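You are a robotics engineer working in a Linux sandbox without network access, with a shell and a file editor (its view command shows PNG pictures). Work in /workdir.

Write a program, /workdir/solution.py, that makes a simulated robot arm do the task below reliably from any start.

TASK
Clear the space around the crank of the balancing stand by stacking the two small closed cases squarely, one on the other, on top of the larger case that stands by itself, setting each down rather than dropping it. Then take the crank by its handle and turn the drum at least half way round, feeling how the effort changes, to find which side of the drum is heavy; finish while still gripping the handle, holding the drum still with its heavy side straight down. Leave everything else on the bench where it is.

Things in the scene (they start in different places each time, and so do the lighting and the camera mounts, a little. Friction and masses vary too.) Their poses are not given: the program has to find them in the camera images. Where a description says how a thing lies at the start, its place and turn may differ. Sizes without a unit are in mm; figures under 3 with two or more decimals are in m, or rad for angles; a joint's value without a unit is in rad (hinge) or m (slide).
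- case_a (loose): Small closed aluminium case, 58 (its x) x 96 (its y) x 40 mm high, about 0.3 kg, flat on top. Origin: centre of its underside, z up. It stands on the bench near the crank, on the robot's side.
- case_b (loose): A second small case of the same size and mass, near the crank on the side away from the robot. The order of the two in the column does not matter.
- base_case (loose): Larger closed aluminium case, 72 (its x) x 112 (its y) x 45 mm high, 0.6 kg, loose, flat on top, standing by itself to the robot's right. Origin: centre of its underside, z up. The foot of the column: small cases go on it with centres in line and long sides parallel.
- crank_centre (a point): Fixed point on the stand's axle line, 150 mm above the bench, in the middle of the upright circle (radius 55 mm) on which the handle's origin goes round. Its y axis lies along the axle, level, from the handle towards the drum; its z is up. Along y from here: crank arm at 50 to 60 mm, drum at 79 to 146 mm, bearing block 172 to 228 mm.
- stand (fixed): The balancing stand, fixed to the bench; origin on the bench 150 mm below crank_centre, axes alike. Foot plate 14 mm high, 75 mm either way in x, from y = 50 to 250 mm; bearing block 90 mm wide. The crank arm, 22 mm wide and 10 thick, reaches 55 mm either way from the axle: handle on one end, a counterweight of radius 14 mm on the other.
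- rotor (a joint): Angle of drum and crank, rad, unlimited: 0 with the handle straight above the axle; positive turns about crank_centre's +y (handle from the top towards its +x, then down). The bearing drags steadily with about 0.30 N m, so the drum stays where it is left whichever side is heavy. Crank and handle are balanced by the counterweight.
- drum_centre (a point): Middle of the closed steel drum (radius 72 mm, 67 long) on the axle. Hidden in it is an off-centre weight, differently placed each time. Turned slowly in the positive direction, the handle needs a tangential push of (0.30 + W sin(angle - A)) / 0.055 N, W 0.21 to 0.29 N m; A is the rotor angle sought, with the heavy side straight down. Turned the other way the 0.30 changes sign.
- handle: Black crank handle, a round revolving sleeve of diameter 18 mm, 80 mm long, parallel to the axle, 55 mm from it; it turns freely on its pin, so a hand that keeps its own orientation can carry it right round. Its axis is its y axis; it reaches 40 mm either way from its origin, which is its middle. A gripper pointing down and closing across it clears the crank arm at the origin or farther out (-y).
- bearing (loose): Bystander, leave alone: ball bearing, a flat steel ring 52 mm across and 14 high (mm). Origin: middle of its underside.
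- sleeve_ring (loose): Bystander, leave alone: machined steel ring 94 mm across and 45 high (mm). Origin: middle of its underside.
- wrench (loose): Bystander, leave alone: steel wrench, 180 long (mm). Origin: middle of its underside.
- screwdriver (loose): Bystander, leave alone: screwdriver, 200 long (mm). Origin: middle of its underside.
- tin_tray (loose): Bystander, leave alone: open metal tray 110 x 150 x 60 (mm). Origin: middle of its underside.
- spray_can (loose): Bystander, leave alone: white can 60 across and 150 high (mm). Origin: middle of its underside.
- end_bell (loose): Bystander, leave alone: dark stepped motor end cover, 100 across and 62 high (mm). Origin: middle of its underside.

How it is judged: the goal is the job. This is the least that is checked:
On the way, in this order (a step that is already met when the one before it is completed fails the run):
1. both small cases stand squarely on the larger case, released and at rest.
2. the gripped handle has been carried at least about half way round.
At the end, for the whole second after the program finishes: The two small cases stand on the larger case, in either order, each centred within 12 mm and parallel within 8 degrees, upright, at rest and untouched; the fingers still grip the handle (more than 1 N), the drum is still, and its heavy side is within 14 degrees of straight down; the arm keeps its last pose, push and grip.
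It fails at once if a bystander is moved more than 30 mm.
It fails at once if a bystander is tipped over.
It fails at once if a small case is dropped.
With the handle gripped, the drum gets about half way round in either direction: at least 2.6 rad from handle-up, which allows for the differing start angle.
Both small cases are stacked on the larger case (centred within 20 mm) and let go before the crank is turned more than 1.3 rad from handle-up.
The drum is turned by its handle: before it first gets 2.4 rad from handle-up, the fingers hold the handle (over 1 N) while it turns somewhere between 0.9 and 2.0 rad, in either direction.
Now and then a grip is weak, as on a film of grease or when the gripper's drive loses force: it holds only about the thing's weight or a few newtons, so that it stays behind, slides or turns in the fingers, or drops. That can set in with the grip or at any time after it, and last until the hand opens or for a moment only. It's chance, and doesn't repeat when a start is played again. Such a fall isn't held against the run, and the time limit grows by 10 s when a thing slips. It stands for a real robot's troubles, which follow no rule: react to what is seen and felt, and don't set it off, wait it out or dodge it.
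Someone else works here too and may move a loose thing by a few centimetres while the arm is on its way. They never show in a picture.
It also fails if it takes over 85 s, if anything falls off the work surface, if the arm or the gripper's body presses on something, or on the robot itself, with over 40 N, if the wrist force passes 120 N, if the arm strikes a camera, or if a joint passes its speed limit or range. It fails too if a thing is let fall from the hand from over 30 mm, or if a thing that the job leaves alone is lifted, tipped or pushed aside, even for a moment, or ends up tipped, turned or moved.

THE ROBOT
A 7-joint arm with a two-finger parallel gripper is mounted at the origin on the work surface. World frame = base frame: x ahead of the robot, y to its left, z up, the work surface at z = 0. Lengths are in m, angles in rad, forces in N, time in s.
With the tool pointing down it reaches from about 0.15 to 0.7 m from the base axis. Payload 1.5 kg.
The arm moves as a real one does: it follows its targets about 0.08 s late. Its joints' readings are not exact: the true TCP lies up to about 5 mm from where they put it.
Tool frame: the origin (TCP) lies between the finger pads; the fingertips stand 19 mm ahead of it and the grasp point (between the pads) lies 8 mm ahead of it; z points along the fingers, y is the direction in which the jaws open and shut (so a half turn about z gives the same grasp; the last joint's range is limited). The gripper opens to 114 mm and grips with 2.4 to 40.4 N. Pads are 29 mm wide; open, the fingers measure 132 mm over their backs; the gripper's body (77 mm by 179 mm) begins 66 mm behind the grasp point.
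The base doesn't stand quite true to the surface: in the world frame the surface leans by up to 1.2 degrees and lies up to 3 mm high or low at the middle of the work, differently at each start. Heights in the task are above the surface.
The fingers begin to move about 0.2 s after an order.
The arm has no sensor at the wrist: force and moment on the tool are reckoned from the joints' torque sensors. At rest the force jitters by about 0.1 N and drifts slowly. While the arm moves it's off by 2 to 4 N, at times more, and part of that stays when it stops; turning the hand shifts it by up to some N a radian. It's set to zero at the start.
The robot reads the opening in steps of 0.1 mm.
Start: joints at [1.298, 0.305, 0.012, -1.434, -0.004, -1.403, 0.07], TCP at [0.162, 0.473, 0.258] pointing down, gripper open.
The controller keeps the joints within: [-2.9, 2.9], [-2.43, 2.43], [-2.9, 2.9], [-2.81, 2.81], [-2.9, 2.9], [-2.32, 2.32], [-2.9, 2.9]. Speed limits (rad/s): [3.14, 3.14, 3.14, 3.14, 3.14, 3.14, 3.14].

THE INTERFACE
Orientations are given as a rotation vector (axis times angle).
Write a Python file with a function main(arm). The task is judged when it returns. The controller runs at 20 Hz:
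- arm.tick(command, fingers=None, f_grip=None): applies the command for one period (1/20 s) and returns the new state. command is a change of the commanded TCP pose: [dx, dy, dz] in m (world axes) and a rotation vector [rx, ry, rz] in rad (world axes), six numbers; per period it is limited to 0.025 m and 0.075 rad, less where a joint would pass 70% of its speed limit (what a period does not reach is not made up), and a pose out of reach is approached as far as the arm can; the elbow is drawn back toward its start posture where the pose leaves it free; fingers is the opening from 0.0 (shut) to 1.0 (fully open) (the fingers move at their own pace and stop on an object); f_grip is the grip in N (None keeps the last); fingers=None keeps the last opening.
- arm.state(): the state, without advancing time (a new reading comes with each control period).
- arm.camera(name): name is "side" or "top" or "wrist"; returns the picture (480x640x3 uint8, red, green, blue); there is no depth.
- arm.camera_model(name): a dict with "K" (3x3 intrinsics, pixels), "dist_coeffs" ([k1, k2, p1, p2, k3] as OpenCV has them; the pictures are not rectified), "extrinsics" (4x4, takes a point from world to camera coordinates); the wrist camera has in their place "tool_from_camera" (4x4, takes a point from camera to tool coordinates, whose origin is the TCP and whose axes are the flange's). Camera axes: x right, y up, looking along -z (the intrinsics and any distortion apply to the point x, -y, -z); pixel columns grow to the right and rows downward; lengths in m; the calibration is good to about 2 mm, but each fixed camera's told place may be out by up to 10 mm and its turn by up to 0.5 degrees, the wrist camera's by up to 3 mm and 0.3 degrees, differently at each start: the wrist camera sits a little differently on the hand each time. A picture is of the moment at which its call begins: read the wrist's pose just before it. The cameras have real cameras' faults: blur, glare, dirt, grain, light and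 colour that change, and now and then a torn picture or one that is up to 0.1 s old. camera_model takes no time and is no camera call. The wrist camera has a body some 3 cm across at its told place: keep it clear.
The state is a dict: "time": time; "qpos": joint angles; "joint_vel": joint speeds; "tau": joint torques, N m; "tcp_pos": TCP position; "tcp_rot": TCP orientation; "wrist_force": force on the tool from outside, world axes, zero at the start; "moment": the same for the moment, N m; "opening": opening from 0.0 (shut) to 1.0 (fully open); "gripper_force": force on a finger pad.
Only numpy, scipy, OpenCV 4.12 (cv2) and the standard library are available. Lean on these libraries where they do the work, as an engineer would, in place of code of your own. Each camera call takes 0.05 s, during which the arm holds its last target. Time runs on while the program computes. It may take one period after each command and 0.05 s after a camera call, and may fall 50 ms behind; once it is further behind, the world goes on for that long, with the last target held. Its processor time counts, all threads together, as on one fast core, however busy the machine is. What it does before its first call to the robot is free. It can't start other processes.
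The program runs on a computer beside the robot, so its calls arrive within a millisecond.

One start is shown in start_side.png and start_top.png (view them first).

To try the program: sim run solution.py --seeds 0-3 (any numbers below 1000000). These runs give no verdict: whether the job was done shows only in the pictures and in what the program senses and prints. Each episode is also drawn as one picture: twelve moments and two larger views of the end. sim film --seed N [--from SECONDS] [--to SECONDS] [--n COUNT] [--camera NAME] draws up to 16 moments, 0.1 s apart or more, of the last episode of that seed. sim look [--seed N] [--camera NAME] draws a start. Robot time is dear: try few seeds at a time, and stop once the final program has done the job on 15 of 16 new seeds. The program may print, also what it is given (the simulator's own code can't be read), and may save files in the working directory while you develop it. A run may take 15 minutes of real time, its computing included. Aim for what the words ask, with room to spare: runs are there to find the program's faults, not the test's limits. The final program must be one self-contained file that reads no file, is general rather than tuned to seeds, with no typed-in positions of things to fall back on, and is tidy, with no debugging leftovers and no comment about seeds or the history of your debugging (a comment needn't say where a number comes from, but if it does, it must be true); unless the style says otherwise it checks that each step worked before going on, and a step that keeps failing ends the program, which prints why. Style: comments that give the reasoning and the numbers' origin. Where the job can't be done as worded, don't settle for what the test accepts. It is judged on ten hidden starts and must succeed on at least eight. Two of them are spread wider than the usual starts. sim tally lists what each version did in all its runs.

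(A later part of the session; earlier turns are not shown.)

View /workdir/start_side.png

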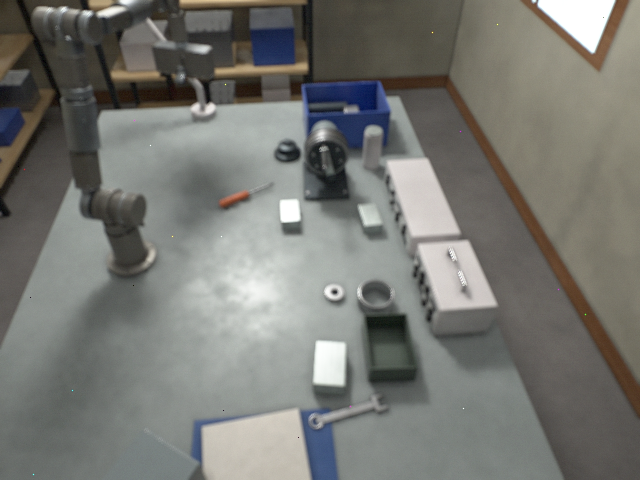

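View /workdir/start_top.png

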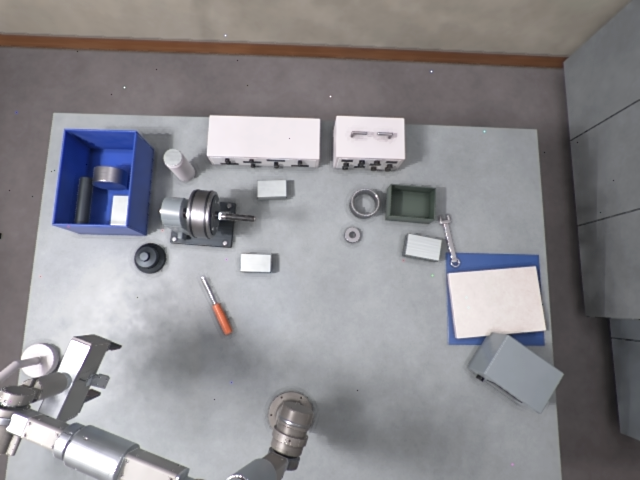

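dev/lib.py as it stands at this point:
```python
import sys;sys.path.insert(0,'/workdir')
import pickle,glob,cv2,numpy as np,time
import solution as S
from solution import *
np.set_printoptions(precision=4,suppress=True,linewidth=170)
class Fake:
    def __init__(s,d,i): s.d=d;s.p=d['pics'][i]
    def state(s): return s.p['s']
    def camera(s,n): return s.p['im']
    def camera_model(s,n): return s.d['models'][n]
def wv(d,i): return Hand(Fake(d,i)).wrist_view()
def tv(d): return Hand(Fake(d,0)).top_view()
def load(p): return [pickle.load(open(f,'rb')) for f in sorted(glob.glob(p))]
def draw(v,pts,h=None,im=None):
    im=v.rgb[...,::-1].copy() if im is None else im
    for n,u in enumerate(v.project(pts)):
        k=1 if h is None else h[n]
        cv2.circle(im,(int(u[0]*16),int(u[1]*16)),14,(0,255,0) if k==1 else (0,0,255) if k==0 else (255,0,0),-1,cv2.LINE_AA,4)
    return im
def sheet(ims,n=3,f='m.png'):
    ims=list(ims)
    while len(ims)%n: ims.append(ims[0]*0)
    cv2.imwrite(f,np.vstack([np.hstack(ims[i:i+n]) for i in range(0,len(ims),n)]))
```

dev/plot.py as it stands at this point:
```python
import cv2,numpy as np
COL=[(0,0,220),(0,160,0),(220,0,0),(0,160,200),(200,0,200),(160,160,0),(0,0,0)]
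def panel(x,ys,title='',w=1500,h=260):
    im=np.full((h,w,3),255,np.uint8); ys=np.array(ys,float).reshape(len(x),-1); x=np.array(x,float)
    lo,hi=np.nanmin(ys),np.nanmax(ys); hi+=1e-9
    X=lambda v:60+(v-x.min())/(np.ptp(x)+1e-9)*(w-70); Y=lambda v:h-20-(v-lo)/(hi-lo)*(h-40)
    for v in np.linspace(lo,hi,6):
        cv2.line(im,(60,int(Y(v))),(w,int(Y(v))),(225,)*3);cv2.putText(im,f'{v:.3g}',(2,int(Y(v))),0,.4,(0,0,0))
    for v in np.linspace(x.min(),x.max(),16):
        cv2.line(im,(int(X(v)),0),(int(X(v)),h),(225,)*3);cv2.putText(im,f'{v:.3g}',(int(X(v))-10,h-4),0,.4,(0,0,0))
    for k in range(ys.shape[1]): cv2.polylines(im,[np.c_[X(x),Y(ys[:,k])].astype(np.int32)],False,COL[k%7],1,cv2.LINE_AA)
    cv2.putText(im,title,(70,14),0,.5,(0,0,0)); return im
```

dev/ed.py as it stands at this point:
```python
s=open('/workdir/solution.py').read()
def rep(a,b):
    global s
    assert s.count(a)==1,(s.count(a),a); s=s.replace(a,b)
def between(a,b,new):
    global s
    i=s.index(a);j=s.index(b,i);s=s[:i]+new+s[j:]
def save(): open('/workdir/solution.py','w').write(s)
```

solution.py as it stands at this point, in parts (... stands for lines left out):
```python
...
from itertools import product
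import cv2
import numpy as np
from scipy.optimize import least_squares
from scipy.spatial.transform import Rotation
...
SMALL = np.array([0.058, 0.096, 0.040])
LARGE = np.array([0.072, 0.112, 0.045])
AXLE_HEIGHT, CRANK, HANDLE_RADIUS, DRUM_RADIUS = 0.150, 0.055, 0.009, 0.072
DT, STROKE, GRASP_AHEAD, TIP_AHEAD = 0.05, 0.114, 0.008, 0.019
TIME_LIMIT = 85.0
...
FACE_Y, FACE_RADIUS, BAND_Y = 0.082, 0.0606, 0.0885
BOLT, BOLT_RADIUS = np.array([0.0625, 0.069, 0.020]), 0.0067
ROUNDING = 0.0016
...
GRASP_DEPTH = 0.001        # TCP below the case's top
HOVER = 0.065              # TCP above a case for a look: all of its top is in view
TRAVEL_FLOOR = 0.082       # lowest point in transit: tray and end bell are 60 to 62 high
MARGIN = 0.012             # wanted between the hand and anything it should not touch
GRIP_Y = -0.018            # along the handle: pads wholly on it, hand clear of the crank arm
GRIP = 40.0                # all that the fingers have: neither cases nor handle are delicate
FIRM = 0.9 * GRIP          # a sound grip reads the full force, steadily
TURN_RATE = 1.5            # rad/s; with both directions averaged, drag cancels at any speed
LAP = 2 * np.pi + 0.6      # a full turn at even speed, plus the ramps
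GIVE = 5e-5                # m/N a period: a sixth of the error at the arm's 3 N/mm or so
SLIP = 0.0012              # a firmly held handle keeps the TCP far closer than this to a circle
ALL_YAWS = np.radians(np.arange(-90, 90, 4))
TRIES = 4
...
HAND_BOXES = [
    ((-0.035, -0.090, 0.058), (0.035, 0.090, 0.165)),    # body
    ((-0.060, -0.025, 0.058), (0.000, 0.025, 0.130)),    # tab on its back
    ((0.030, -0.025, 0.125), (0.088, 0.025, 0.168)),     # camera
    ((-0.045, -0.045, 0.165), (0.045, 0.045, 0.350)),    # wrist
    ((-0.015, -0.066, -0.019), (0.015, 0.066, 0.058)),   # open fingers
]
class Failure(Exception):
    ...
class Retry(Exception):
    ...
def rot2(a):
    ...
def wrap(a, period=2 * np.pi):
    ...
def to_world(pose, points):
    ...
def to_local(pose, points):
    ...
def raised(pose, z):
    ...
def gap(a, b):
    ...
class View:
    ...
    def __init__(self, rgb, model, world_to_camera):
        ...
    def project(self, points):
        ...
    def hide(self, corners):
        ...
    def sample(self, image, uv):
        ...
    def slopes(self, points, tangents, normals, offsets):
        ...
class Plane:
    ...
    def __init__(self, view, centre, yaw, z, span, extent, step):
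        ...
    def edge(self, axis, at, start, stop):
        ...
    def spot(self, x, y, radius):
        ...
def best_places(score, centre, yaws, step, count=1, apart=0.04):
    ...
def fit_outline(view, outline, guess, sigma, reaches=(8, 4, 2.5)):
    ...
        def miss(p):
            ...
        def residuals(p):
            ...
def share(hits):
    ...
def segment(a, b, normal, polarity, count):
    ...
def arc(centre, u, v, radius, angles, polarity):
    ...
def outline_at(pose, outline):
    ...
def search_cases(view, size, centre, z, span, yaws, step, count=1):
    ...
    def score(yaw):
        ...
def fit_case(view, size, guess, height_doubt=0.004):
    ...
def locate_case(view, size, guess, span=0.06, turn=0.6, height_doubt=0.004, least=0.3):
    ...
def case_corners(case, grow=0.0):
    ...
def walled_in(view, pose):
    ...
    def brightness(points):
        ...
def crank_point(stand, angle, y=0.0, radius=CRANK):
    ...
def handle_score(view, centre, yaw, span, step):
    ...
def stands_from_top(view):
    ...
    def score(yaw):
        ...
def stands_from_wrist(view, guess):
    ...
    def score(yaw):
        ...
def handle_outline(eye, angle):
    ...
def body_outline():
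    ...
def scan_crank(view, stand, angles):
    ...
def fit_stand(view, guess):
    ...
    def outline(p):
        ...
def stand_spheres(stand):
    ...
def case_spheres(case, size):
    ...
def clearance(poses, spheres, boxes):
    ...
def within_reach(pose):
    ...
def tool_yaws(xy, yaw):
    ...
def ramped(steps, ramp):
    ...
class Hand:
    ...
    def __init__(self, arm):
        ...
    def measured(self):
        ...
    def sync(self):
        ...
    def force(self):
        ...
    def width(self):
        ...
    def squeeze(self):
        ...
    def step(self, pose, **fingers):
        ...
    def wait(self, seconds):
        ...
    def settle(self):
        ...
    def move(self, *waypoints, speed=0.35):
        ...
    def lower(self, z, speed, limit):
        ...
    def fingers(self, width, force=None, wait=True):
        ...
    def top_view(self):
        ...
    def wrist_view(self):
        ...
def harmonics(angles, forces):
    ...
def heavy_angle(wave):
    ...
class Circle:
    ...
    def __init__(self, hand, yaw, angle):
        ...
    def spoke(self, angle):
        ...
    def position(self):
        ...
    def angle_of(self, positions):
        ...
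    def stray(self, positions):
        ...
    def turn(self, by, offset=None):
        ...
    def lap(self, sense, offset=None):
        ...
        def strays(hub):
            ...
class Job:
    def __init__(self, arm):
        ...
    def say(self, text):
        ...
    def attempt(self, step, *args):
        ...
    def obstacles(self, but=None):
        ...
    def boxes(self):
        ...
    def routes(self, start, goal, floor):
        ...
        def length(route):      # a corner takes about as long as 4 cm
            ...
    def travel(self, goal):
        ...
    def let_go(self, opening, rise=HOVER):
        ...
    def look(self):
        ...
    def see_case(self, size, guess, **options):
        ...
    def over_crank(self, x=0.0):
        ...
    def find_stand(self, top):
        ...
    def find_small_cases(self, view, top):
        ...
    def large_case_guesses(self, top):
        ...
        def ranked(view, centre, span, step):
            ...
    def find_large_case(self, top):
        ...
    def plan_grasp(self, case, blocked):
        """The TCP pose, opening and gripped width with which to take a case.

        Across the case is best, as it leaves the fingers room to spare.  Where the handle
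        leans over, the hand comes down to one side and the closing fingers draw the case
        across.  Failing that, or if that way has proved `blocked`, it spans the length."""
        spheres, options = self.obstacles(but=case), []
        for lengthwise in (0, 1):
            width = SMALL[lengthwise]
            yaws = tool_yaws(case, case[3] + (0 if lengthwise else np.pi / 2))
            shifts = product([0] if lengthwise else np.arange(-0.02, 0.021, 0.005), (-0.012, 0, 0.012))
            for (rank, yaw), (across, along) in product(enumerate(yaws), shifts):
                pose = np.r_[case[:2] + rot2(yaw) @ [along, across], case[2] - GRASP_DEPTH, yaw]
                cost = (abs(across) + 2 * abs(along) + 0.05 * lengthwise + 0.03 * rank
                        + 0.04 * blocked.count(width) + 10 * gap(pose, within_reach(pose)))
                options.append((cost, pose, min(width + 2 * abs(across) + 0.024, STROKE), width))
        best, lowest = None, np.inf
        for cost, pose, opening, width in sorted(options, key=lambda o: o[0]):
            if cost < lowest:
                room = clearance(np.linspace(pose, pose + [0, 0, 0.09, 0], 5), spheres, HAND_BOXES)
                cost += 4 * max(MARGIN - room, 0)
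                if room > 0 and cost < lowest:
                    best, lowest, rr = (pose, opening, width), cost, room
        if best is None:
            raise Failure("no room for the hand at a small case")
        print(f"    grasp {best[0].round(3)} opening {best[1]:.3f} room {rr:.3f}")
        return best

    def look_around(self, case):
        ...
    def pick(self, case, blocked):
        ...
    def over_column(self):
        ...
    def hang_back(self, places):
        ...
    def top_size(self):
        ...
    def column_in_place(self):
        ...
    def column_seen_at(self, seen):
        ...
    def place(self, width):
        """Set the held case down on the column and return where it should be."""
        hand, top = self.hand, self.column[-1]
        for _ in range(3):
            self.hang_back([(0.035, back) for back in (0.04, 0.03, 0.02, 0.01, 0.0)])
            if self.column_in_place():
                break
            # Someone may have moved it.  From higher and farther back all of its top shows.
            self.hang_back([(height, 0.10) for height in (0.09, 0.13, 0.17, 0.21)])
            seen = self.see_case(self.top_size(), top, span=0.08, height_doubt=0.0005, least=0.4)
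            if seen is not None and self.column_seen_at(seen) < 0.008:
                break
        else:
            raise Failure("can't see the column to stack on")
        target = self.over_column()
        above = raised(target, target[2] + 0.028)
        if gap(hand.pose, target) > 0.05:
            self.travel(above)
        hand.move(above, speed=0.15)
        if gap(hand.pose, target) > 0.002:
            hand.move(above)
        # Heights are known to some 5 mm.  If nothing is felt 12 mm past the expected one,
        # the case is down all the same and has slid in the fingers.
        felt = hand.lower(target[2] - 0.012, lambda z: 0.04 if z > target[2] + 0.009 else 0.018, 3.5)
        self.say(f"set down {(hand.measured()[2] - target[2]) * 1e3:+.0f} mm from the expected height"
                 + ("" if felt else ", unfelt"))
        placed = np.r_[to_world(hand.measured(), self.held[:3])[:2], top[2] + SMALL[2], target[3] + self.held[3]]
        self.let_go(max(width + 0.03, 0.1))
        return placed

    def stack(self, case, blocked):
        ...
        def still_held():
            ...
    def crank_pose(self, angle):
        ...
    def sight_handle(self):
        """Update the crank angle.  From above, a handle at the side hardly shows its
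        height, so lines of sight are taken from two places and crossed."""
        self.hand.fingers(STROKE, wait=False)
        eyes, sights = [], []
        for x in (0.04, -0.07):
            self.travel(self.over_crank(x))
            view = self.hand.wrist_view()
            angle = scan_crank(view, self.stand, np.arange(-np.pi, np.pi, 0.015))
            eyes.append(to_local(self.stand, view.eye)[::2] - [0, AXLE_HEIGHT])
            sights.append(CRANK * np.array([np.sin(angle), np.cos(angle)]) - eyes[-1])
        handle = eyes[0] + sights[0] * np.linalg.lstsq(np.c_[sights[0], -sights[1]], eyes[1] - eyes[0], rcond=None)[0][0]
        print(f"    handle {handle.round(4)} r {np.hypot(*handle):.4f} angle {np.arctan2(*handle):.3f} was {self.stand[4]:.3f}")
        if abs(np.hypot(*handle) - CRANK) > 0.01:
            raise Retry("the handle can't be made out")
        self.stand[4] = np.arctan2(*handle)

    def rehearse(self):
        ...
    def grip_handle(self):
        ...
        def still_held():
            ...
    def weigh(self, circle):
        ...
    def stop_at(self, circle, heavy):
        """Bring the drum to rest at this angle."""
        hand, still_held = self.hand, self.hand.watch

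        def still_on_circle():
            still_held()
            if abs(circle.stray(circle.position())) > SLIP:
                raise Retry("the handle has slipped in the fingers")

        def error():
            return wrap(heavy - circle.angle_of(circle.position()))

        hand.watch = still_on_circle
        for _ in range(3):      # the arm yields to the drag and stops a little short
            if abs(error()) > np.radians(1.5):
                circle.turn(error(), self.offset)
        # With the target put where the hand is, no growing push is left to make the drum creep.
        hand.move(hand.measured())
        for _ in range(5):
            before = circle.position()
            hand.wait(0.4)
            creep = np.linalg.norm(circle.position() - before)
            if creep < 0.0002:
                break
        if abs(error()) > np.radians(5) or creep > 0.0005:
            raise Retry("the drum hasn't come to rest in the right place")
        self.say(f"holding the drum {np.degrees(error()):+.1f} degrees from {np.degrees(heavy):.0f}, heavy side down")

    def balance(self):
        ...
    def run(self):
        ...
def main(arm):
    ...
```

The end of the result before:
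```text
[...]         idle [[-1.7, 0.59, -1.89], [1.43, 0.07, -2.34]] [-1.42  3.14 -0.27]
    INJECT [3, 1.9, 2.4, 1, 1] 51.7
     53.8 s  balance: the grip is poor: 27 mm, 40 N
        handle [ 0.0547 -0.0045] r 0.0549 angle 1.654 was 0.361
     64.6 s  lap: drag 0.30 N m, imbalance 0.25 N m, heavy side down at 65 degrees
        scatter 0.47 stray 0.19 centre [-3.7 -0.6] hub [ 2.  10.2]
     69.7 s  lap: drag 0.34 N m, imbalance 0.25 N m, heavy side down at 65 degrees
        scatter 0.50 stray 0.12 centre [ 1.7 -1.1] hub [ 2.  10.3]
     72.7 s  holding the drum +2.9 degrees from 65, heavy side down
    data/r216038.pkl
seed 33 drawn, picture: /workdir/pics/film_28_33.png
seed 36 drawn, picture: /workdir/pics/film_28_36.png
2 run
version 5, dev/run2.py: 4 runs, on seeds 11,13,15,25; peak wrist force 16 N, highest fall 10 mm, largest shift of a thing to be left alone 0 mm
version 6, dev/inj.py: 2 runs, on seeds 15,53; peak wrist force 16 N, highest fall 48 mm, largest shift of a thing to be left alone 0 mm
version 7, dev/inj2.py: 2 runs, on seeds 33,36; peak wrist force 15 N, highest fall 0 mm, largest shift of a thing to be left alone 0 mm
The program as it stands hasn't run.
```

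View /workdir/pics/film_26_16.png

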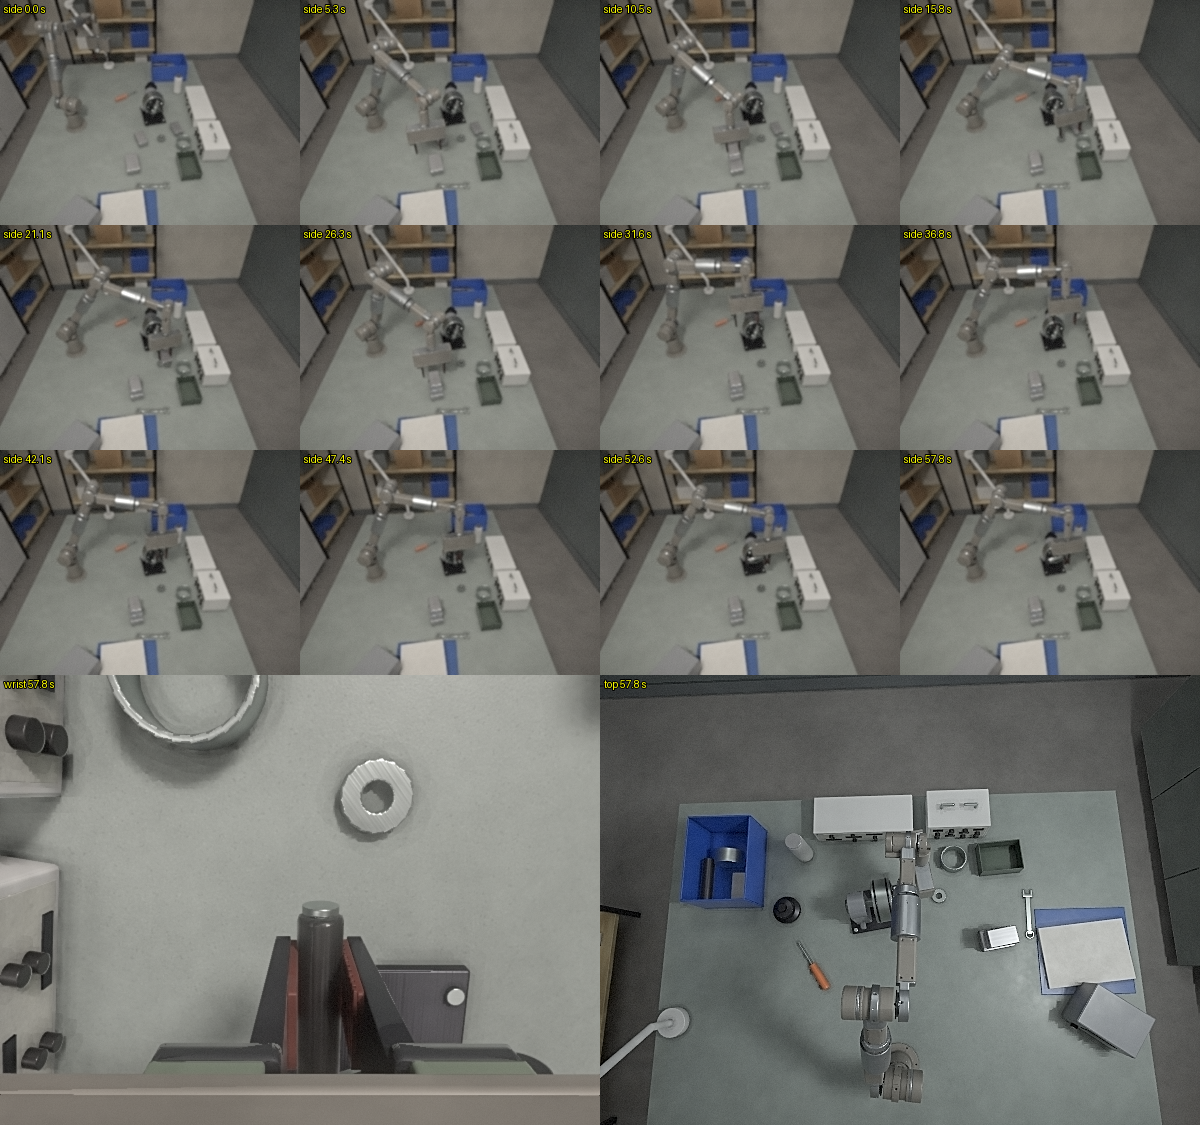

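```bash
cd /workdir; cat > dev/t7.py <<'E'
from lib import *
from plot import panel
P=[]
for f,yaw,A in (('216037',-.3327,86),('216038',-.1584,65),('215871',.6019,-130)):
    d=load(f'data/r{f}*')[0];g=lambda k:np.array([l[k] for l in d['log']]);t=g('time');T=t[-1]
    p=to_local(np.r_[0,0,0,yaw],g('tcp_pos'))[:,::2];c=to_local(np.r_[0,0,0,yaw],np.cumsum(g('cmd')[:,:3],0))[:,::2]
    k=(t>T-9)&(t<T-4);h=least_squares(lambda h:np.linalg.norm(p[k]-h,axis=1)-.055,p[k].mean(0)).x
    k=t>T-3;a=np.degrees(np.arctan2(*(p-h).T))-A;ac=np.degrees(np.arctan2(*(c-c[-1]+p[-1]-h).T))-A
    P+=[np.hstack([panel(t[k],np.clip(np.c_[a,ac][k],-10,10),'angle meas, cmd',900,300),panel(t[k],g('wrist_force')[k],'F',900,300)])]
cv2.imwrite('p.png',np.vstack(P))
E
python3 dev/t7.py
```

View /workdir/p.png

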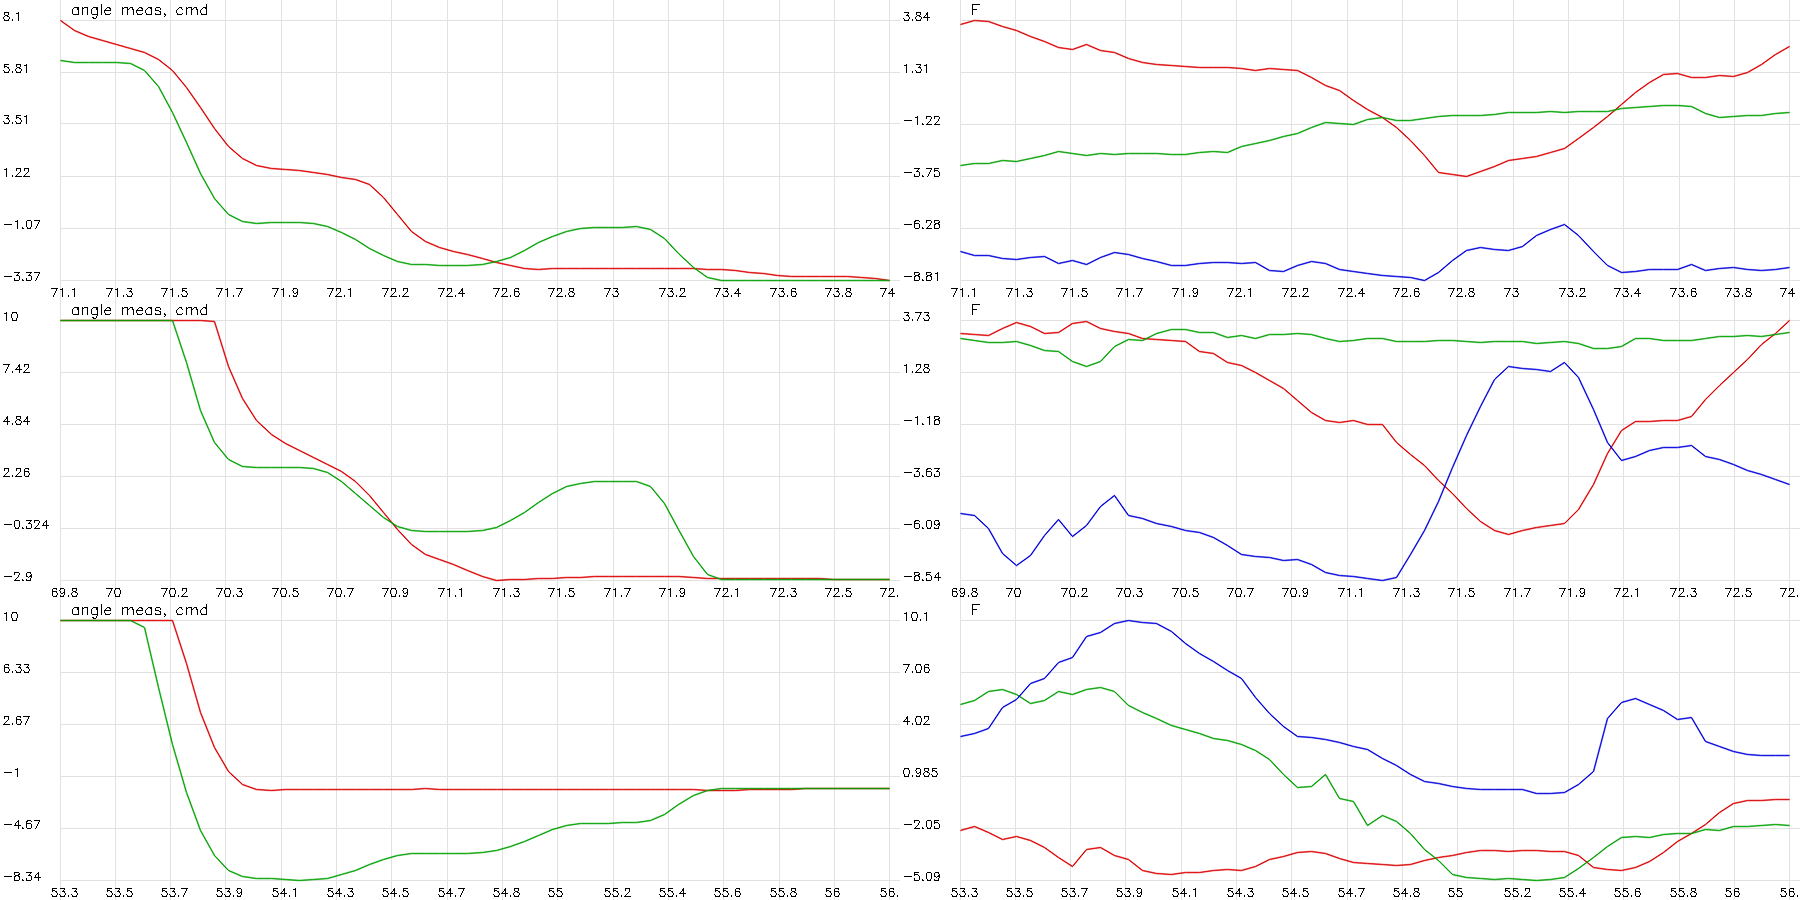

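```bash
cd /workdir/dev; cp ../solution.py sol_debug.py; python3 - <<'E'
from ed import *
import ed,re
rep("""        for _ in range(3):      # the arm yields to the drag and stops a little short
            if abs(error()) > np.radians(1.5):
                circle.turn(error(), self.offset)
""","""        for _ in range(3):
            if abs(error()) > np.radians(2):
                circle.turn(error(), self.offset)
                hand.wait(0.4)      # against the drag, the arm is slow over the last millimetres
""")
rep("best, lowest, rr = (pose, opening, width), cost, room","best, lowest = (pose, opening, width), cost")
rep("- CRANK) > 0.01:","- CRANK) > 0.012:")
ed.s=re.sub(r'\n +print\(f?"    [^\n]*','',ed.s)
save()
E
cat -n ../solution.py
```

```text
     1	"""Stack the two small cases on the large one, then crank the drum heavy side down.
     2	
     3	The fixed top camera only says where to look: it may be 2 cm out.  Everything the
     4	hand touches is measured with the wrist camera just beforehand, by fitting the known
     5	shape to the picture's edges.  The heavy side is found from the force on the handle
     6	over a turn each way, less what the sensor reads on the same circles in free air.
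     7	
     8	Units are m, rad, N and s.  The tool always points down, so a pose of the hand or of
     9	a thing is [x, y, z, yaw].  A case's z is that of its top, its yaw that of its x axis.
    10	"""
    11	from itertools import product
    12	
    13	import cv2
    14	import numpy as np
    15	from scipy.optimize import least_squares
    16	from scipy.spatial.transform import Rotation
    17	
    18	# From the task sheet.
    19	SMALL = np.array([0.058, 0.096, 0.040])
    20	LARGE = np.array([0.072, 0.112, 0.045])
    21	AXLE_HEIGHT, CRANK, HANDLE_RADIUS, DRUM_RADIUS = 0.150, 0.055, 0.009, 0.072
    22	DT, STROKE, GRASP_AHEAD, TIP_AHEAD = 0.05, 0.114, 0.008, 0.019
    23	TIME_LIMIT = 85.0
    24	
    25	# Measured from wrist pictures: the drum's dark face and first dark band, the foot plate's
    26	# front bolts, and how far inside a case's rounded edge its bright top ends.
    27	FACE_Y, FACE_RADIUS, BAND_Y = 0.082, 0.0606, 0.0885
    28	BOLT, BOLT_RADIUS = np.array([0.0625, 0.069, 0.020]), 0.0067
    29	ROUNDING = 0.0016
    30	
    31	# A case is taken high up, which leaves 20 mm of pad on it and keeps the hand's body
    32	# about 97 mm above the bench, over the low things around.
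    33	GRASP_DEPTH = 0.001        # TCP below the case's top
    34	HOVER = 0.065              # TCP above a case for a look: all of its top is in view
    35	TRAVEL_FLOOR = 0.082       # lowest point in transit: tray and end bell are 60 to 62 high
    36	MARGIN = 0.012             # wanted between the hand and anything it should not touch
    37	GRIP_Y = -0.018            # along the handle: pads wholly on it, hand clear of the crank arm
    38	GRIP = 40.0                # all that the fingers have: neither cases nor handle are delicate
    39	FIRM = 0.9 * GRIP          # a sound grip reads the full force, steadily
    40	TURN_RATE = 1.5            # rad/s; with both directions averaged, drag cancels at any speed
    41	LAP = 2 * np.pi + 0.6      # a full turn at even speed, plus the ramps
    42	GIVE = 5e-5                # m/N a period: a sixth of the error at the arm's 3 N/mm or so
    43	SLIP = 0.0012              # a firmly held handle keeps the TCP far closer than this to a circle
    44	ALL_YAWS = np.radians(np.arange(-90, 90, 4))
    45	TRIES = 4
    46	
    47	# The hand as boxes: (along tool x, along the jaws, above the TCP), low and high corner.
    48	# Widths are the task sheet's; heights and the tab are estimated from camera pictures.
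    49	HAND_BOXES = [
    50	    ((-0.035, -0.090, 0.058), (0.035, 0.090, 0.165)),    # body
    51	    ((-0.060, -0.025, 0.058), (0.000, 0.025, 0.130)),    # tab on its back
    52	    ((0.030, -0.025, 0.125), (0.088, 0.025, 0.168)),     # camera
    53	    ((-0.045, -0.045, 0.165), (0.045, 0.045, 0.350)),    # wrist
    54	    ((-0.015, -0.066, -0.019), (0.015, 0.066, 0.058)),   # open fingers
    55	]
    56	
    57	
    58	class Failure(Exception):
    59	    """A step went wrong and is not worth another try."""
    60	
    61	
    62	class Retry(Exception):
    63	    """A step went wrong but may be tried again."""
    64	
    65	
    66	def rot2(a):
    67	    return np.array([[np.cos(a), -np.sin(a)], [np.sin(a), np.cos(a)]])
    68	
    69	
    70	def wrap(a, period=2 * np.pi):
    71	    return (a + period / 2) % period - period / 2
    72	
    73	
    74	def to_world(pose, points):
    75	    """Points given in the frame of a pose, in the world."""
    76	    points = np.asarray(points, float)
    77	    xy = points[..., :2] @ rot2(pose[3]).T
    78	    return np.concatenate([xy, points[..., 2:]], -1) + pose[:3]
    79	
    80	
    81	def to_local(pose, points):
    82	    d = np.asarray(points, float) - pose[:3]
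    83	    return np.concatenate([d[..., :2] @ rot2(pose[3]), d[..., 2:]], -1)
    84	
    85	
    86	def raised(pose, z):
    87	    return np.array([pose[0], pose[1], z, pose[3]])
    88	
    89	
    90	def gap(a, b):
    91	    """Level distance between two poses."""
    92	    return float(np.hypot(*(a[:2] - b[:2])))
    93	
    94	
    95	# ---------------------------------------------------------------- pictures
    96	
    97	class View:
    98	    """A picture without lens distortion, its projection, and which pixels show the scene."""
    99	
   100	    def __init__(self, rgb, model, world_to_camera):
   101	        K = np.array(model["K"])
   102	        # The median removes hot pixels before they can pass for edges.
   103	        self.rgb = cv2.undistort(cv2.medianBlur(rgb, 3), K, np.array(model["dist_coeffs"]))
   104	        self.grey = cv2.cvtColor(self.rgb, cv2.COLOR_RGB2GRAY).astype(np.float32)
   105	        self.grey = cv2.GaussianBlur(self.grey, (0, 0), 0.6)
   106	        self.P = K @ np.diag([1.0, -1.0, -1.0]) @ world_to_camera[:3]
   107	        self.eye = np.linalg.inv(world_to_camera)[:3, 3]
   108	        self.clear = np.zeros(self.grey.shape, np.float32)
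   109	        self.clear[6:-6, 6:-6] = 1
   110	
   111	    def project(self, points):
   112	        u = points @ self.P[:, :3].T + self.P[:, 3]
   113	        return u[..., :2] / u[..., 2:]
   114	
   115	    def hide(self, corners):
   116	        """Mask out the convex body with these corners."""
   117	        hull = cv2.convexHull(np.round(self.project(corners)).astype(np.int32))
   118	        cv2.fillConvexPoly(self.clear, hull, 0)
   119	
   120	    def sample(self, image, uv):
   121	        return cv2.remap(image, uv.astype(np.float32), None, cv2.INTER_LINEAR)
   122	
   123	    def slopes(self, points, tangents, normals, offsets):
   124	        """Brightness slope across outline points, at the given pixel offsets outward.
   125	
   126	        Returns the points in the picture, their outward normals there, the slopes,
   127	        and which points are in view.
   128	        """
   129	        uv = self.project(points)
   130	        along = self.project(points + 1e-3 * tangents) - uv
   131	        along /= np.linalg.norm(along, axis=1, keepdims=True)
   132	        out = along[:, ::-1] * [1, -1]
   133	        out *= np.sign(np.sum(out * (self.project(points + 1e-3 * normals) - uv), 1))[:, None]
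   134	        line = uv[:, None] + offsets[None, :, None] * out[:, None]
   135	        slope = sum(self.sample(self.grey, line + (k * along + out)[:, None])
   136	                    - self.sample(self.grey, line + (k * along - out)[:, None])
   137	                    for k in (-2, 0, 2)) / 6
   138	        return uv, out, slope, self.sample(self.clear, line).min(1) > 0.99
   139	
   140	
   141	class Plane:
   142	    """A level plane of a view, resampled square-on, for scoring straight edges.
   143	
   144	    Every pixel within `span` of `centre` is a trial origin for a frame turned by `yaw`.
   145	    """
   146	
   147	    def __init__(self, view, centre, yaw, z, span, extent, step):
   148	        self.step, self.m = step, int(span / step)
   149	        self.n = n = self.m + int(extent / step) + 3
   150	        grid = np.zeros((4, 3))
   151	        grid[:2, :2] = rot2(yaw) * step
   152	        grid[:, 2] = *(centre - grid[:2, :2] @ [n, n]), z, 1
   153	        grey, clear = (cv2.warpPerspective(im, view.P @ grid, (2 * n + 1, 2 * n + 1),
   154	                                           flags=cv2.INTER_LINEAR | cv2.WARP_INVERSE_MAP)
   155	                       for im in (view.grey, view.clear))
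   156	        self.clear = cv2.erode(clear, None)
   157	        slopes = [cv2.Sobel(grey, -1, 1, 0, scale=1 / 8), cv2.Sobel(grey, -1, 0, 1, scale=1 / 8)]
   158	        # Dividing by the strongest slope nearby makes faint and bright edges count alike;
   159	        # the added 2 grey levels a pixel keep grain from doing so.
   160	        weight = self.clear / (cv2.dilate(cv2.magnitude(*slopes), None) + 2.0)
   161	        self.slopes = [s * weight for s in slopes]
   162	
   163	    def edge(self, axis, at, start, stop):
   164	        """For an edge at `at` on `axis`, running start..stop on the other axis: its
   165	        mean slope along `axis` (-1 to 1) and the share of it in view, for each origin."""
   166	        order = 1 if axis == 0 else -1
   167	        box = (1, int((stop - start) / self.step) | 1)[::order]
   168	        middle = (self.n + at / self.step, self.n + (start + stop) / 2 / self.step)[::order]
   169	        slope, seen = (cv2.getRectSubPix(cv2.blur(im, box), (2 * self.m + 1,) * 2, middle)
   170	                       for im in (self.slopes[axis], self.clear))
   171	        return slope / (seen + 0.02), seen
   172	
   173	    def spot(self, x, y, radius):
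   174	        """How well a bright spot shows at (x, y), from 0 to 1, for each origin."""
   175	        rims = [-side * self.edge(axis, at + side * radius, mid - radius / 2, mid + radius / 2)[0]
   176	                for (axis, at, mid), side in product(((0, x, y), (1, y, x)), (-1, 1))]
   177	        return cv2.dilate(np.maximum(np.min(rims, 0), 0), None)
   178	
   179	
   180	def best_places(score, centre, yaws, step, count=1, apart=0.04):
   181	    """The best few [x, y, yaw, score], some way apart, of the maps score(yaw)."""
   182	    peaks = []
   183	    for yaw in yaws:
   184	        s = score(yaw)
   185	        rows, cols = np.nonzero((s >= cv2.dilate(s, np.ones((7, 7)))) & (s > 0.4 * s.max()))
   186	        xy = centre + (np.c_[cols, rows] - len(s) // 2) * step @ rot2(yaw).T
   187	        peaks.append(np.c_[xy, np.full(len(xy), yaw), s[rows, cols]])
   188	    peaks, best = np.vstack(peaks), []
   189	    while len(peaks) and len(best) < count:
   190	        best.append(peaks[peaks[:, 3].argmax()])
   191	        peaks = peaks[np.hypot(*(peaks[:, :2] - best[-1][:2]).T) > apart]
   192	    return best
   193	
   194	
   195	def fit_outline(view, outline, guess, sigma, reaches=(8, 4, 2.5)):
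   196	    """Move a model's outline onto the picture's edges.
   197	
   198	    outline(params) gives points, tangents, outward normals and polarity (+1 brighter
   199	    outside, -1 darker, 0 either); `sigma` is how far each parameter may stray from `guess`.
   200	    Returns the parameters and, per point, 1 on an edge, 0 off it, nan out of view.
   201	    """
   202	    params, sigma = np.array(guess, float), np.array(sigma)
   203	    for reach in reaches:
   204	        *edges, polarity = outline(params)
   205	        offsets = np.arange(-reach, reach + 0.1, 0.25)
   206	        uv, out, slope, seen = view.slopes(*edges, offsets)
   207	        slope = np.where(polarity[:, None] == 0, abs(slope), slope * polarity[:, None])
   208	        pick = (slope * np.exp(-0.5 * (offsets / reach) ** 2)).argmax(1)
   209	        strength = np.maximum(slope[np.arange(len(pick)), pick], 0)
   210	        target = uv + offsets[pick, None] * out
   211	        weight = seen * strength / (strength + 1.5)
   212	
   213	        def miss(p):
   214	            return np.sum((view.project(outline(p)[0]) - target) * out, 1)
   215	
   216	        def residuals(p):
   217	            m = miss(p)
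   218	            # Grows ever more slowly beyond a pixel, so that stray edges have little say.
   219	            return np.r_[weight * m / (1 + m ** 2) ** 0.3, (p - guess) / sigma]
   220	
   221	        params = least_squares(residuals, params, x_scale=sigma, max_nfev=8).x
   222	    return params, np.where(seen, (abs(miss(params)) < 1.3) & (strength > 1.0), np.nan)
   223	
   224	
   225	def share(hits):
   226	    """The share of an outline's visible points that lie on an edge."""
   227	    return float(np.nansum(hits) / max(np.isfinite(hits).sum(), 8))
   228	
   229	
   230	# An outline is an array with a row for each point: place, tangent, normal and polarity.
   231	
   232	def segment(a, b, normal, polarity, count):
   233	    a, b = np.array(a), np.array(b)
   234	    rest = np.r_[(b - a) / np.linalg.norm(b - a), normal, polarity]
   235	    return np.c_[a + np.linspace(0, 1, count)[:, None] * (b - a), np.tile(rest, (count, 1))]
   236	
   237	
   238	def arc(centre, u, v, radius, angles, polarity):
   239	    """Part of a circle in the plane of the unit vectors u (at angle 0) and v."""
   240	    cos, sin = np.cos(angles)[:, None], np.sin(angles)[:, None]
   241	    radial = cos * u + sin * v
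   242	    return np.c_[centre + radius * radial, cos * v - sin * u, radial, np.full(len(angles), polarity)]
   243	
   244	
   245	def outline_at(pose, outline):
   246	    turn = np.r_[0, 0, 0, pose[3]]
   247	    return to_world(pose, outline[:, :3]), to_world(turn, outline[:, 3:6]), to_world(turn, outline[:, 6:9]), outline[:, 9]
   248	
   249	
   250	# ---------------------------------------------------------------- finding the cases
   251	
   252	def search_cases(view, size, centre, z, span, yaws, step, count=1):
   253	    """Likely poses of a case's top, each with a score from 0 to 1."""
   254	    half = size[:2] / 2 - ROUNDING
   255	
   256	    def score(yaw):
   257	        plane = Plane(view, centre, yaw, z, span, half[1], step)
   258	        total = 1.0
   259	        for axis, side in product((0, 1), (-1, 1)):
   260	            end = 0.92 * half[1 - axis]
   261	            slope, seen = plane.edge(axis, side * half[axis], -end, end)
   262	            # Aluminium is mostly brighter than what is around it, but not always.
   263	            found = np.maximum(-side * slope, 0.6 * side * slope)
   264	            trust = np.minimum(seen / 0.3, 1)
   265	            total = total * (trust * found + (1 - trust) * 0.25 + 0.1)
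   266	        return total ** 0.25 - 0.1      # geometric mean: all four sides have to be there
   267	
   268	    return [(np.array([x, y, z, yaw]), s)
   269	            for x, y, yaw, s in best_places(score, centre, yaws, step, count)]
   270	
   271	
   272	def fit_case(view, size, guess, height_doubt=0.004):
   273	    """Refine a case's pose; its height comes from its size in the picture.
   274	    Also returns the share of its outline that lies on edges."""
   275	    a, b = size[:2] / 2 - ROUNDING
   276	    outline = np.vstack([part for s in (-1, 1) for part in (
   277	        segment((s * a, -0.9 * b, 0), (s * a, 0.9 * b, 0), (s, 0, 0), 0, 28),
   278	        segment((-0.85 * a, s * b, 0), (0.85 * a, s * b, 0), (0, s, 0), 0, 20))])
   279	    pose, hits = fit_outline(view, lambda p: outline_at(p, outline), guess, (0.01, 0.01, height_doubt, 0.1))
   280	    return pose, share(hits)
   281	
   282	
   283	def locate_case(view, size, guess, span=0.06, turn=0.6, height_doubt=0.004, least=0.3):
   284	    """The case within `span` and `turn` of `guess` in a wrist picture, or None."""
< truncated lines 285-903 >
...rn width
   904	
   905	    def over_column(self):
   906	        """The TCP pose at which the held case stands in its place on the column."""
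   907	        top, options = self.column[-1], []
   908	        # Aim between the large case and the one on it, so that errors are shared out.
   909	        centre = np.mean([c[:2] for c in self.column], 0)
   910	        turn = top[3] + np.mean([wrap(c[3] - top[3], np.pi) for c in self.column])
   911	        for yaw in tool_yaws(top, turn - self.held[3]):
   912	            pose = np.r_[centre - rot2(yaw) @ self.held[:2], top[2] + SMALL[2] - self.held[2], yaw]
   913	            room = clearance([pose, pose + [0, 0, 0.04, 0]], self.obstacles(but=top), HAND_BOXES)
   914	            options.append((room < 0.003, abs(yaw - self.hand.pose[3]), pose))
   915	        return min(options, key=lambda o: o[:2])[2]
   916	
   917	    def hang_back(self, places):
   918	        """Go to the first (height, distance back) from the column that has room for the hand.
   919	        Hanging back lets the camera see past the held case."""
   920	        target, spheres = self.over_column(), self.obstacles(but=self.column[-1])
   921	        for height, back in places:
   922	            pose = target + np.r_[rot2(target[3]) @ [-back, 0], height, 0]
   923	            if clearance(pose, spheres, self.boxes()) > MARGIN:
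   924	                break
   925	        self.travel(pose)
   926	
   927	    def top_size(self):
   928	        return SMALL if len(self.column) > 1 else LARGE
   929	
   930	    def column_in_place(self):
   931	        """Whether the end of the column that shows past the held case is where it was.
   932	        So small a part can confirm a pose but not give one: the ends of two cases look alike."""
   933	        top, view = self.column[-1], self.look()
   934	        here, anywhere = (
   935	            max((s for _, s in search_cases(view, self.top_size(), top[:2], top[2], span, top[3] + turns, 0.0017)), default=0)
   936	            for span, turns in ((0.004, np.array([-0.03, 0, 0.03])), (0.06, np.arange(-0.4, 0.41, 0.05))))
   937	        return here > max(0.28, 0.8 * anywhere)
   938	
   939	    def column_seen_at(self, seen):
   940	        """Move the known column to where its top is seen; return how far that is."""
   941	        top = self.column[-1].copy()
   942	        moved, turned = gap(seen, top), wrap(seen[3] - top[3], np.pi)
   943	        self.say(f"the column is {moved * 1e3:.0f} mm from where it was")
   944	        for case in self.column:
   945	            case[:2] = seen[:2] + rot2(turned) @ (case[:2] - top[:2])
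   946	            case[3] += turned
   947	        return moved
   948	
   949	    def place(self, width):
   950	        """Set the held case down on the column and return where it should be."""
   951	        hand, top = self.hand, self.column[-1]
   952	        for _ in range(3):
   953	            self.hang_back([(0.035, back) for back in (0.04, 0.03, 0.02, 0.01, 0.0)])
   954	            if self.column_in_place():
   955	                break
   956	            # Someone may have moved it.  From higher and farther back all of its top shows.
   957	            self.hang_back([(height, 0.10) for height in (0.09, 0.13, 0.17, 0.21)])
   958	            seen = self.see_case(self.top_size(), top, span=0.08, height_doubt=0.0005, least=0.4)
   959	            if seen is not None and self.column_seen_at(seen) < 0.008:
   960	                break
   961	        else:
   962	            raise Failure("can't see the column to stack on")
   963	        target = self.over_column()
   964	        above = raised(target, target[2] + 0.028)
   965	        if gap(hand.pose, target) > 0.05:
   966	            self.travel(above)
   967	        hand.move(above, speed=0.15)
   968	        if gap(hand.pose, target) > 0.002:
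   969	            hand.move(above)
   970	        # Heights are known to some 5 mm.  If nothing is felt 12 mm past the expected one,
   971	        # the case is down all the same and has slid in the fingers.
   972	        felt = hand.lower(target[2] - 0.012, lambda z: 0.04 if z > target[2] + 0.009 else 0.018, 3.5)
   973	        self.say(f"set down {(hand.measured()[2] - target[2]) * 1e3:+.0f} mm from the expected height"
   974	                 + ("" if felt else ", unfelt"))
   975	        placed = np.r_[to_world(hand.measured(), self.held[:3])[:2], top[2] + SMALL[2], target[3] + self.held[3]]
   976	        self.let_go(max(width + 0.03, 0.1))
   977	        return placed
   978	
   979	    def stack(self, case, blocked):
   980	        """Put one case on the column and check that it stands there squarely."""
   981	        hand = self.hand
   982	        width = self.pick(case, blocked)
   983	        self.loose = [c for c in self.loose if c is not case]
   984	
   985	        def still_held():
   986	            if hand.width < width - 0.005 or hand.squeeze < 0.5:
   987	                raise Retry("the case has slipped out of the fingers")
   988	
   989	        hand.watch, seen = still_held, None
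   990	        try:
   991	            case[:] = self.place(width)
   992	            seen = self.see_case(SMALL, case, span=0.03, turn=0.3)
   993	        except Retry as trouble:
   994	            self.say(trouble)
   995	            case[:2] = hand.measured()[:2]
   996	            hand.watch = self.held = None
   997	            hand.settle()
   998	        if seen is None:
   999	            self.look_around(case)
  1000	        else:
  1001	            # The camera's mount may be 3 mm and 0.3 degrees out; allow for it next time.
  1002	            aside = ((seen - case)[:2] @ rot2(hand.pose[3]))[1]
  1003	            self.squint += aside if abs(aside) < 0.007 else 0.0
  1004	            case[:] = raised(seen, (seen[2] + case[2]) / 2)
  1005	        top = self.column[-1]
  1006	        if abs(case[2] - top[2] - SMALL[2]) > 0.015:
  1007	            self.loose.append(case)
  1008	            raise Retry("the case isn't on the column")
  1009	        # Had the column been moved at the last moment, it would show beside the case.
  1010	        view = self.look()
  1011	        view.hide(case_corners(case, 0.003))
  1012	        beside = locate_case(view, self.top_size(), top, height_doubt=0.0005, least=0.48)
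  1013	        if beside is not None and gap(beside, top) > 0.012:
  1014	            self.column_seen_at(beside)
  1015	        off = max(gap(case, c) for c in self.column)
  1016	        askew = np.degrees(max(abs(wrap(case[3] - c[3], np.pi)) for c in self.column))
  1017	        report = f"the case stands {off * 1e3:.1f} mm and {askew:.1f} degrees off the column"
  1018	        # Two thirds of what is allowed, which leaves the rest for the camera's error.
  1019	        if off > 0.008 or askew > 5.3:
  1020	            self.loose.append(case)
  1021	            raise Retry(report)
  1022	        self.column.append(case)
  1023	        self.say(report)
  1024	
  1025	    # ---- cranking
  1026	
  1027	    def crank_pose(self, angle):
  1028	        return np.r_[crank_point(self.stand, angle, GRIP_Y) + [0, 0, GRASP_AHEAD], self.stand[3] - np.pi / 2]
  1029	
  1030	    def sight_handle(self):
  1031	        """Update the crank angle.  From above, a handle at the side hardly shows its
  1032	        height, so lines of sight are taken from two places and crossed."""
  1033	        self.hand.fingers(STROKE, wait=False)
  1034	        eyes, sights = [], []
  1035	        for x in (0.04, -0.07):
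  1036	            self.travel(self.over_crank(x))
  1037	            view = self.hand.wrist_view()
  1038	            angle = scan_crank(view, self.stand, np.arange(-np.pi, np.pi, 0.015))
  1039	            eyes.append(to_local(self.stand, view.eye)[::2] - [0, AXLE_HEIGHT])
  1040	            sights.append(CRANK * np.array([np.sin(angle), np.cos(angle)]) - eyes[-1])
  1041	        handle = eyes[0] + sights[0] * np.linalg.lstsq(np.c_[sights[0], -sights[1]], eyes[1] - eyes[0], rcond=None)[0][0]
  1042	        if abs(np.hypot(*handle) - CRANK) > 0.012:
  1043	            raise Retry("the handle can't be made out")
  1044	        self.stand[4] = np.arctan2(*handle)
  1045	
  1046	    def rehearse(self):
  1047	        """Learn what the force sensor reads with nothing held, on a circle each way.
  1048	
  1049	        A steady offset of the sensor, projected on the tangent, is a sine of the crank
  1050	        angle just as the drum's weight is, and it is as large.  It depends on how the hand
  1051	        is turned, so the circles are made with the hand turned as it will be, above the
  1052	        handle and drawn in towards the base to stay well within reach."""
  1053	        start = self.crank_pose(np.pi)
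  1054	        start[2] += 2 * CRANK + HANDLE_RADIUS + TIP_AHEAD - GRASP_AHEAD + 0.025
  1055	        start[:2] *= min(1.0, 0.56 / np.hypot(*start[:2]))
  1056	        self.travel(start)
  1057	        circle = Circle(self.hand, self.stand[3], np.pi)
  1058	        readings = []
  1059	        self.hand.watch = lambda: readings.append(self.hand.force)
  1060	        # The job takes 29 s more with a lap each way, 10 s less with one way only.
  1061	        senses = (1, -1) if self.hand.state["time"] < TIME_LIMIT - 32 else (1,)
  1062	        self.idle = {sense: circle.lap(sense)[0] for sense in senses}
  1063	        self.offset = np.mean(readings, 0)
  1064	        self.hand.watch = None
  1065	        self.hand.settle()
  1066	
  1067	    def grip_handle(self):
  1068	        hand, grip = self.hand, self.crank_pose(self.stand[4])
  1069	        hand.fingers(0.05, wait=False)
  1070	        above = raised(grip, grip[2] + 0.032)
  1071	        hand.move(raised(grip, max(hand.pose[2] - 0.01, self.crank_pose(0)[2] + 0.04)), above, speed=0.2)
  1072	        if gap(hand.pose, grip) > 0.002:
  1073	            hand.move(above)
  1074	        if hand.lower(grip[2], lambda z: 0.06, 7.0):
  1075	            raise Retry("the hand met something on the way down")
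  1076	        hand.fingers(0.0, GRIP)
  1077	        hand.sync()
  1078	
  1079	        def still_held():
  1080	            if abs(hand.width - 2 * HANDLE_RADIUS) > 0.003 or hand.squeeze < FIRM:
  1081	                raise Retry(f"the grip is poor: {hand.width * 1e3:.0f} mm, {hand.squeeze:.0f} N")
  1082	
  1083	        still_held()
  1084	        hand.watch = still_held
  1085	
  1086	    def weigh(self, circle):
  1087	        """Turn the drum once each way and return the angle with its heavy side down.
  1088	
  1089	        Laps made with an earlier grip still count, but each grip needs one of its own,
  1090	        as that is what places the circle it runs on."""
  1091	        senses = [s for s in self.idle if s not in self.effort] or [1]
  1092	        for sense in senses:
  1093	            wave, scatter, stray = circle.lap(sense, self.offset)
  1094	            effort = self.idle[sense] - wave        # the sensor reads the handle's push on the hand
  1095	            self.say(f"lap: drag {abs(effort[0]) * CRANK:.2f} N m, imbalance {np.hypot(*effort[1:]) * CRANK:.2f} N m,"
  1096	                     f" heavy side down at {np.degrees(heavy_angle(effort)):.0f} degrees")
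  1097	            if stray > SLIP:
  1098	                raise Retry("the handle has slipped in the fingers")
  1099	            # Expected: 0.30 N m of drag and 0.21 to 0.29 N m of imbalance.
  1100	            if scatter > 1.6 or sense * effort[0] * CRANK < 0.12 or not 0.12 < np.hypot(*effort[1:]) * CRANK < 0.42:
  1101	                raise Retry("the effort isn't that of the drum")
  1102	            self.effort[sense] = effort
  1103	            if self.hand.state["time"] > TIME_LIMIT - 12:    # no time for another lap
  1104	                break
  1105	        if len(self.effort) == 2 and abs(wrap(np.subtract(*map(heavy_angle, self.effort.values())))) > 0.5:
  1106	            self.effort = {}
  1107	            raise Retry("the two laps disagree")
  1108	        return heavy_angle(np.mean(list(self.effort.values()), 0))
  1109	
  1110	    def stop_at(self, circle, heavy):
  1111	        """Bring the drum to rest at this angle."""
  1112	        hand, still_held = self.hand, self.hand.watch
  1113	
  1114	        def still_on_circle():
  1115	            still_held()
  1116	            if abs(circle.stray(circle.position())) > SLIP:
  1117	                raise Retry("the handle has slipped in the fingers")
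  1118	
  1119	        def error():
  1120	            return wrap(heavy - circle.angle_of(circle.position()))
  1121	
  1122	        hand.watch = still_on_circle
  1123	        for _ in range(3):
  1124	            if abs(error()) > np.radians(2):
  1125	                circle.turn(error(), self.offset)
  1126	                hand.wait(0.4)      # against the drag, the arm is slow over the last millimetres
  1127	        # With the target put where the hand is, no growing push is left to make the drum creep.
  1128	        hand.move(hand.measured())
  1129	        for _ in range(5):
  1130	            before = circle.position()
  1131	            hand.wait(0.4)
  1132	            creep = np.linalg.norm(circle.position() - before)
  1133	            if creep < 0.0002:
  1134	                break
  1135	        if abs(error()) > np.radians(5) or creep > 0.0005:
  1136	            raise Retry("the drum hasn't come to rest in the right place")
  1137	        self.say(f"holding the drum {np.degrees(error()):+.1f} degrees from {np.degrees(heavy):.0f}, heavy side down")
  1138	
  1139	    def balance(self):
  1140	        hand = self.hand
  1141	        self.sight_handle()
  1142	        if not self.idle:
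  1143	            self.rehearse()
  1144	        try:
  1145	            self.grip_handle()
  1146	            circle = Circle(hand, self.stand[3], self.stand[4])
  1147	            self.stop_at(circle, self.weigh(circle))
  1148	        except Retry:
  1149	            hand.watch = None
  1150	            hand.step(hand.measured())      # stop pushing at once
  1151	            # Where the handle is now isn't known, so rise above all of its circle.
  1152	            self.let_go(0.06, max(self.crank_pose(0)[2] + 0.05 - hand.pose[2], 0))
  1153	            raise
  1154	
  1155	    def run(self):
  1156	        top = self.hand.top_view()
  1157	        self.find_small_cases(self.find_stand(top), top)
  1158	        self.find_large_case(top)
  1159	        # The case nearer the column goes first, while the column is still low.
  1160	        for case in sorted(self.loose, key=lambda c: gap(c, self.column[0])):
  1161	            self.attempt(self.stack, case, [])
  1162	        self.attempt(self.balance)
  1163	
  1164	
  1165	def main(arm):
  1166	    cv2.setNumThreads(1)
  1167	    job = Job(arm)
  1168	    try:
  1169	        job.run()
  1170	    except Failure as why:
  1171	        job.say(f"stopped: {why}")
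```

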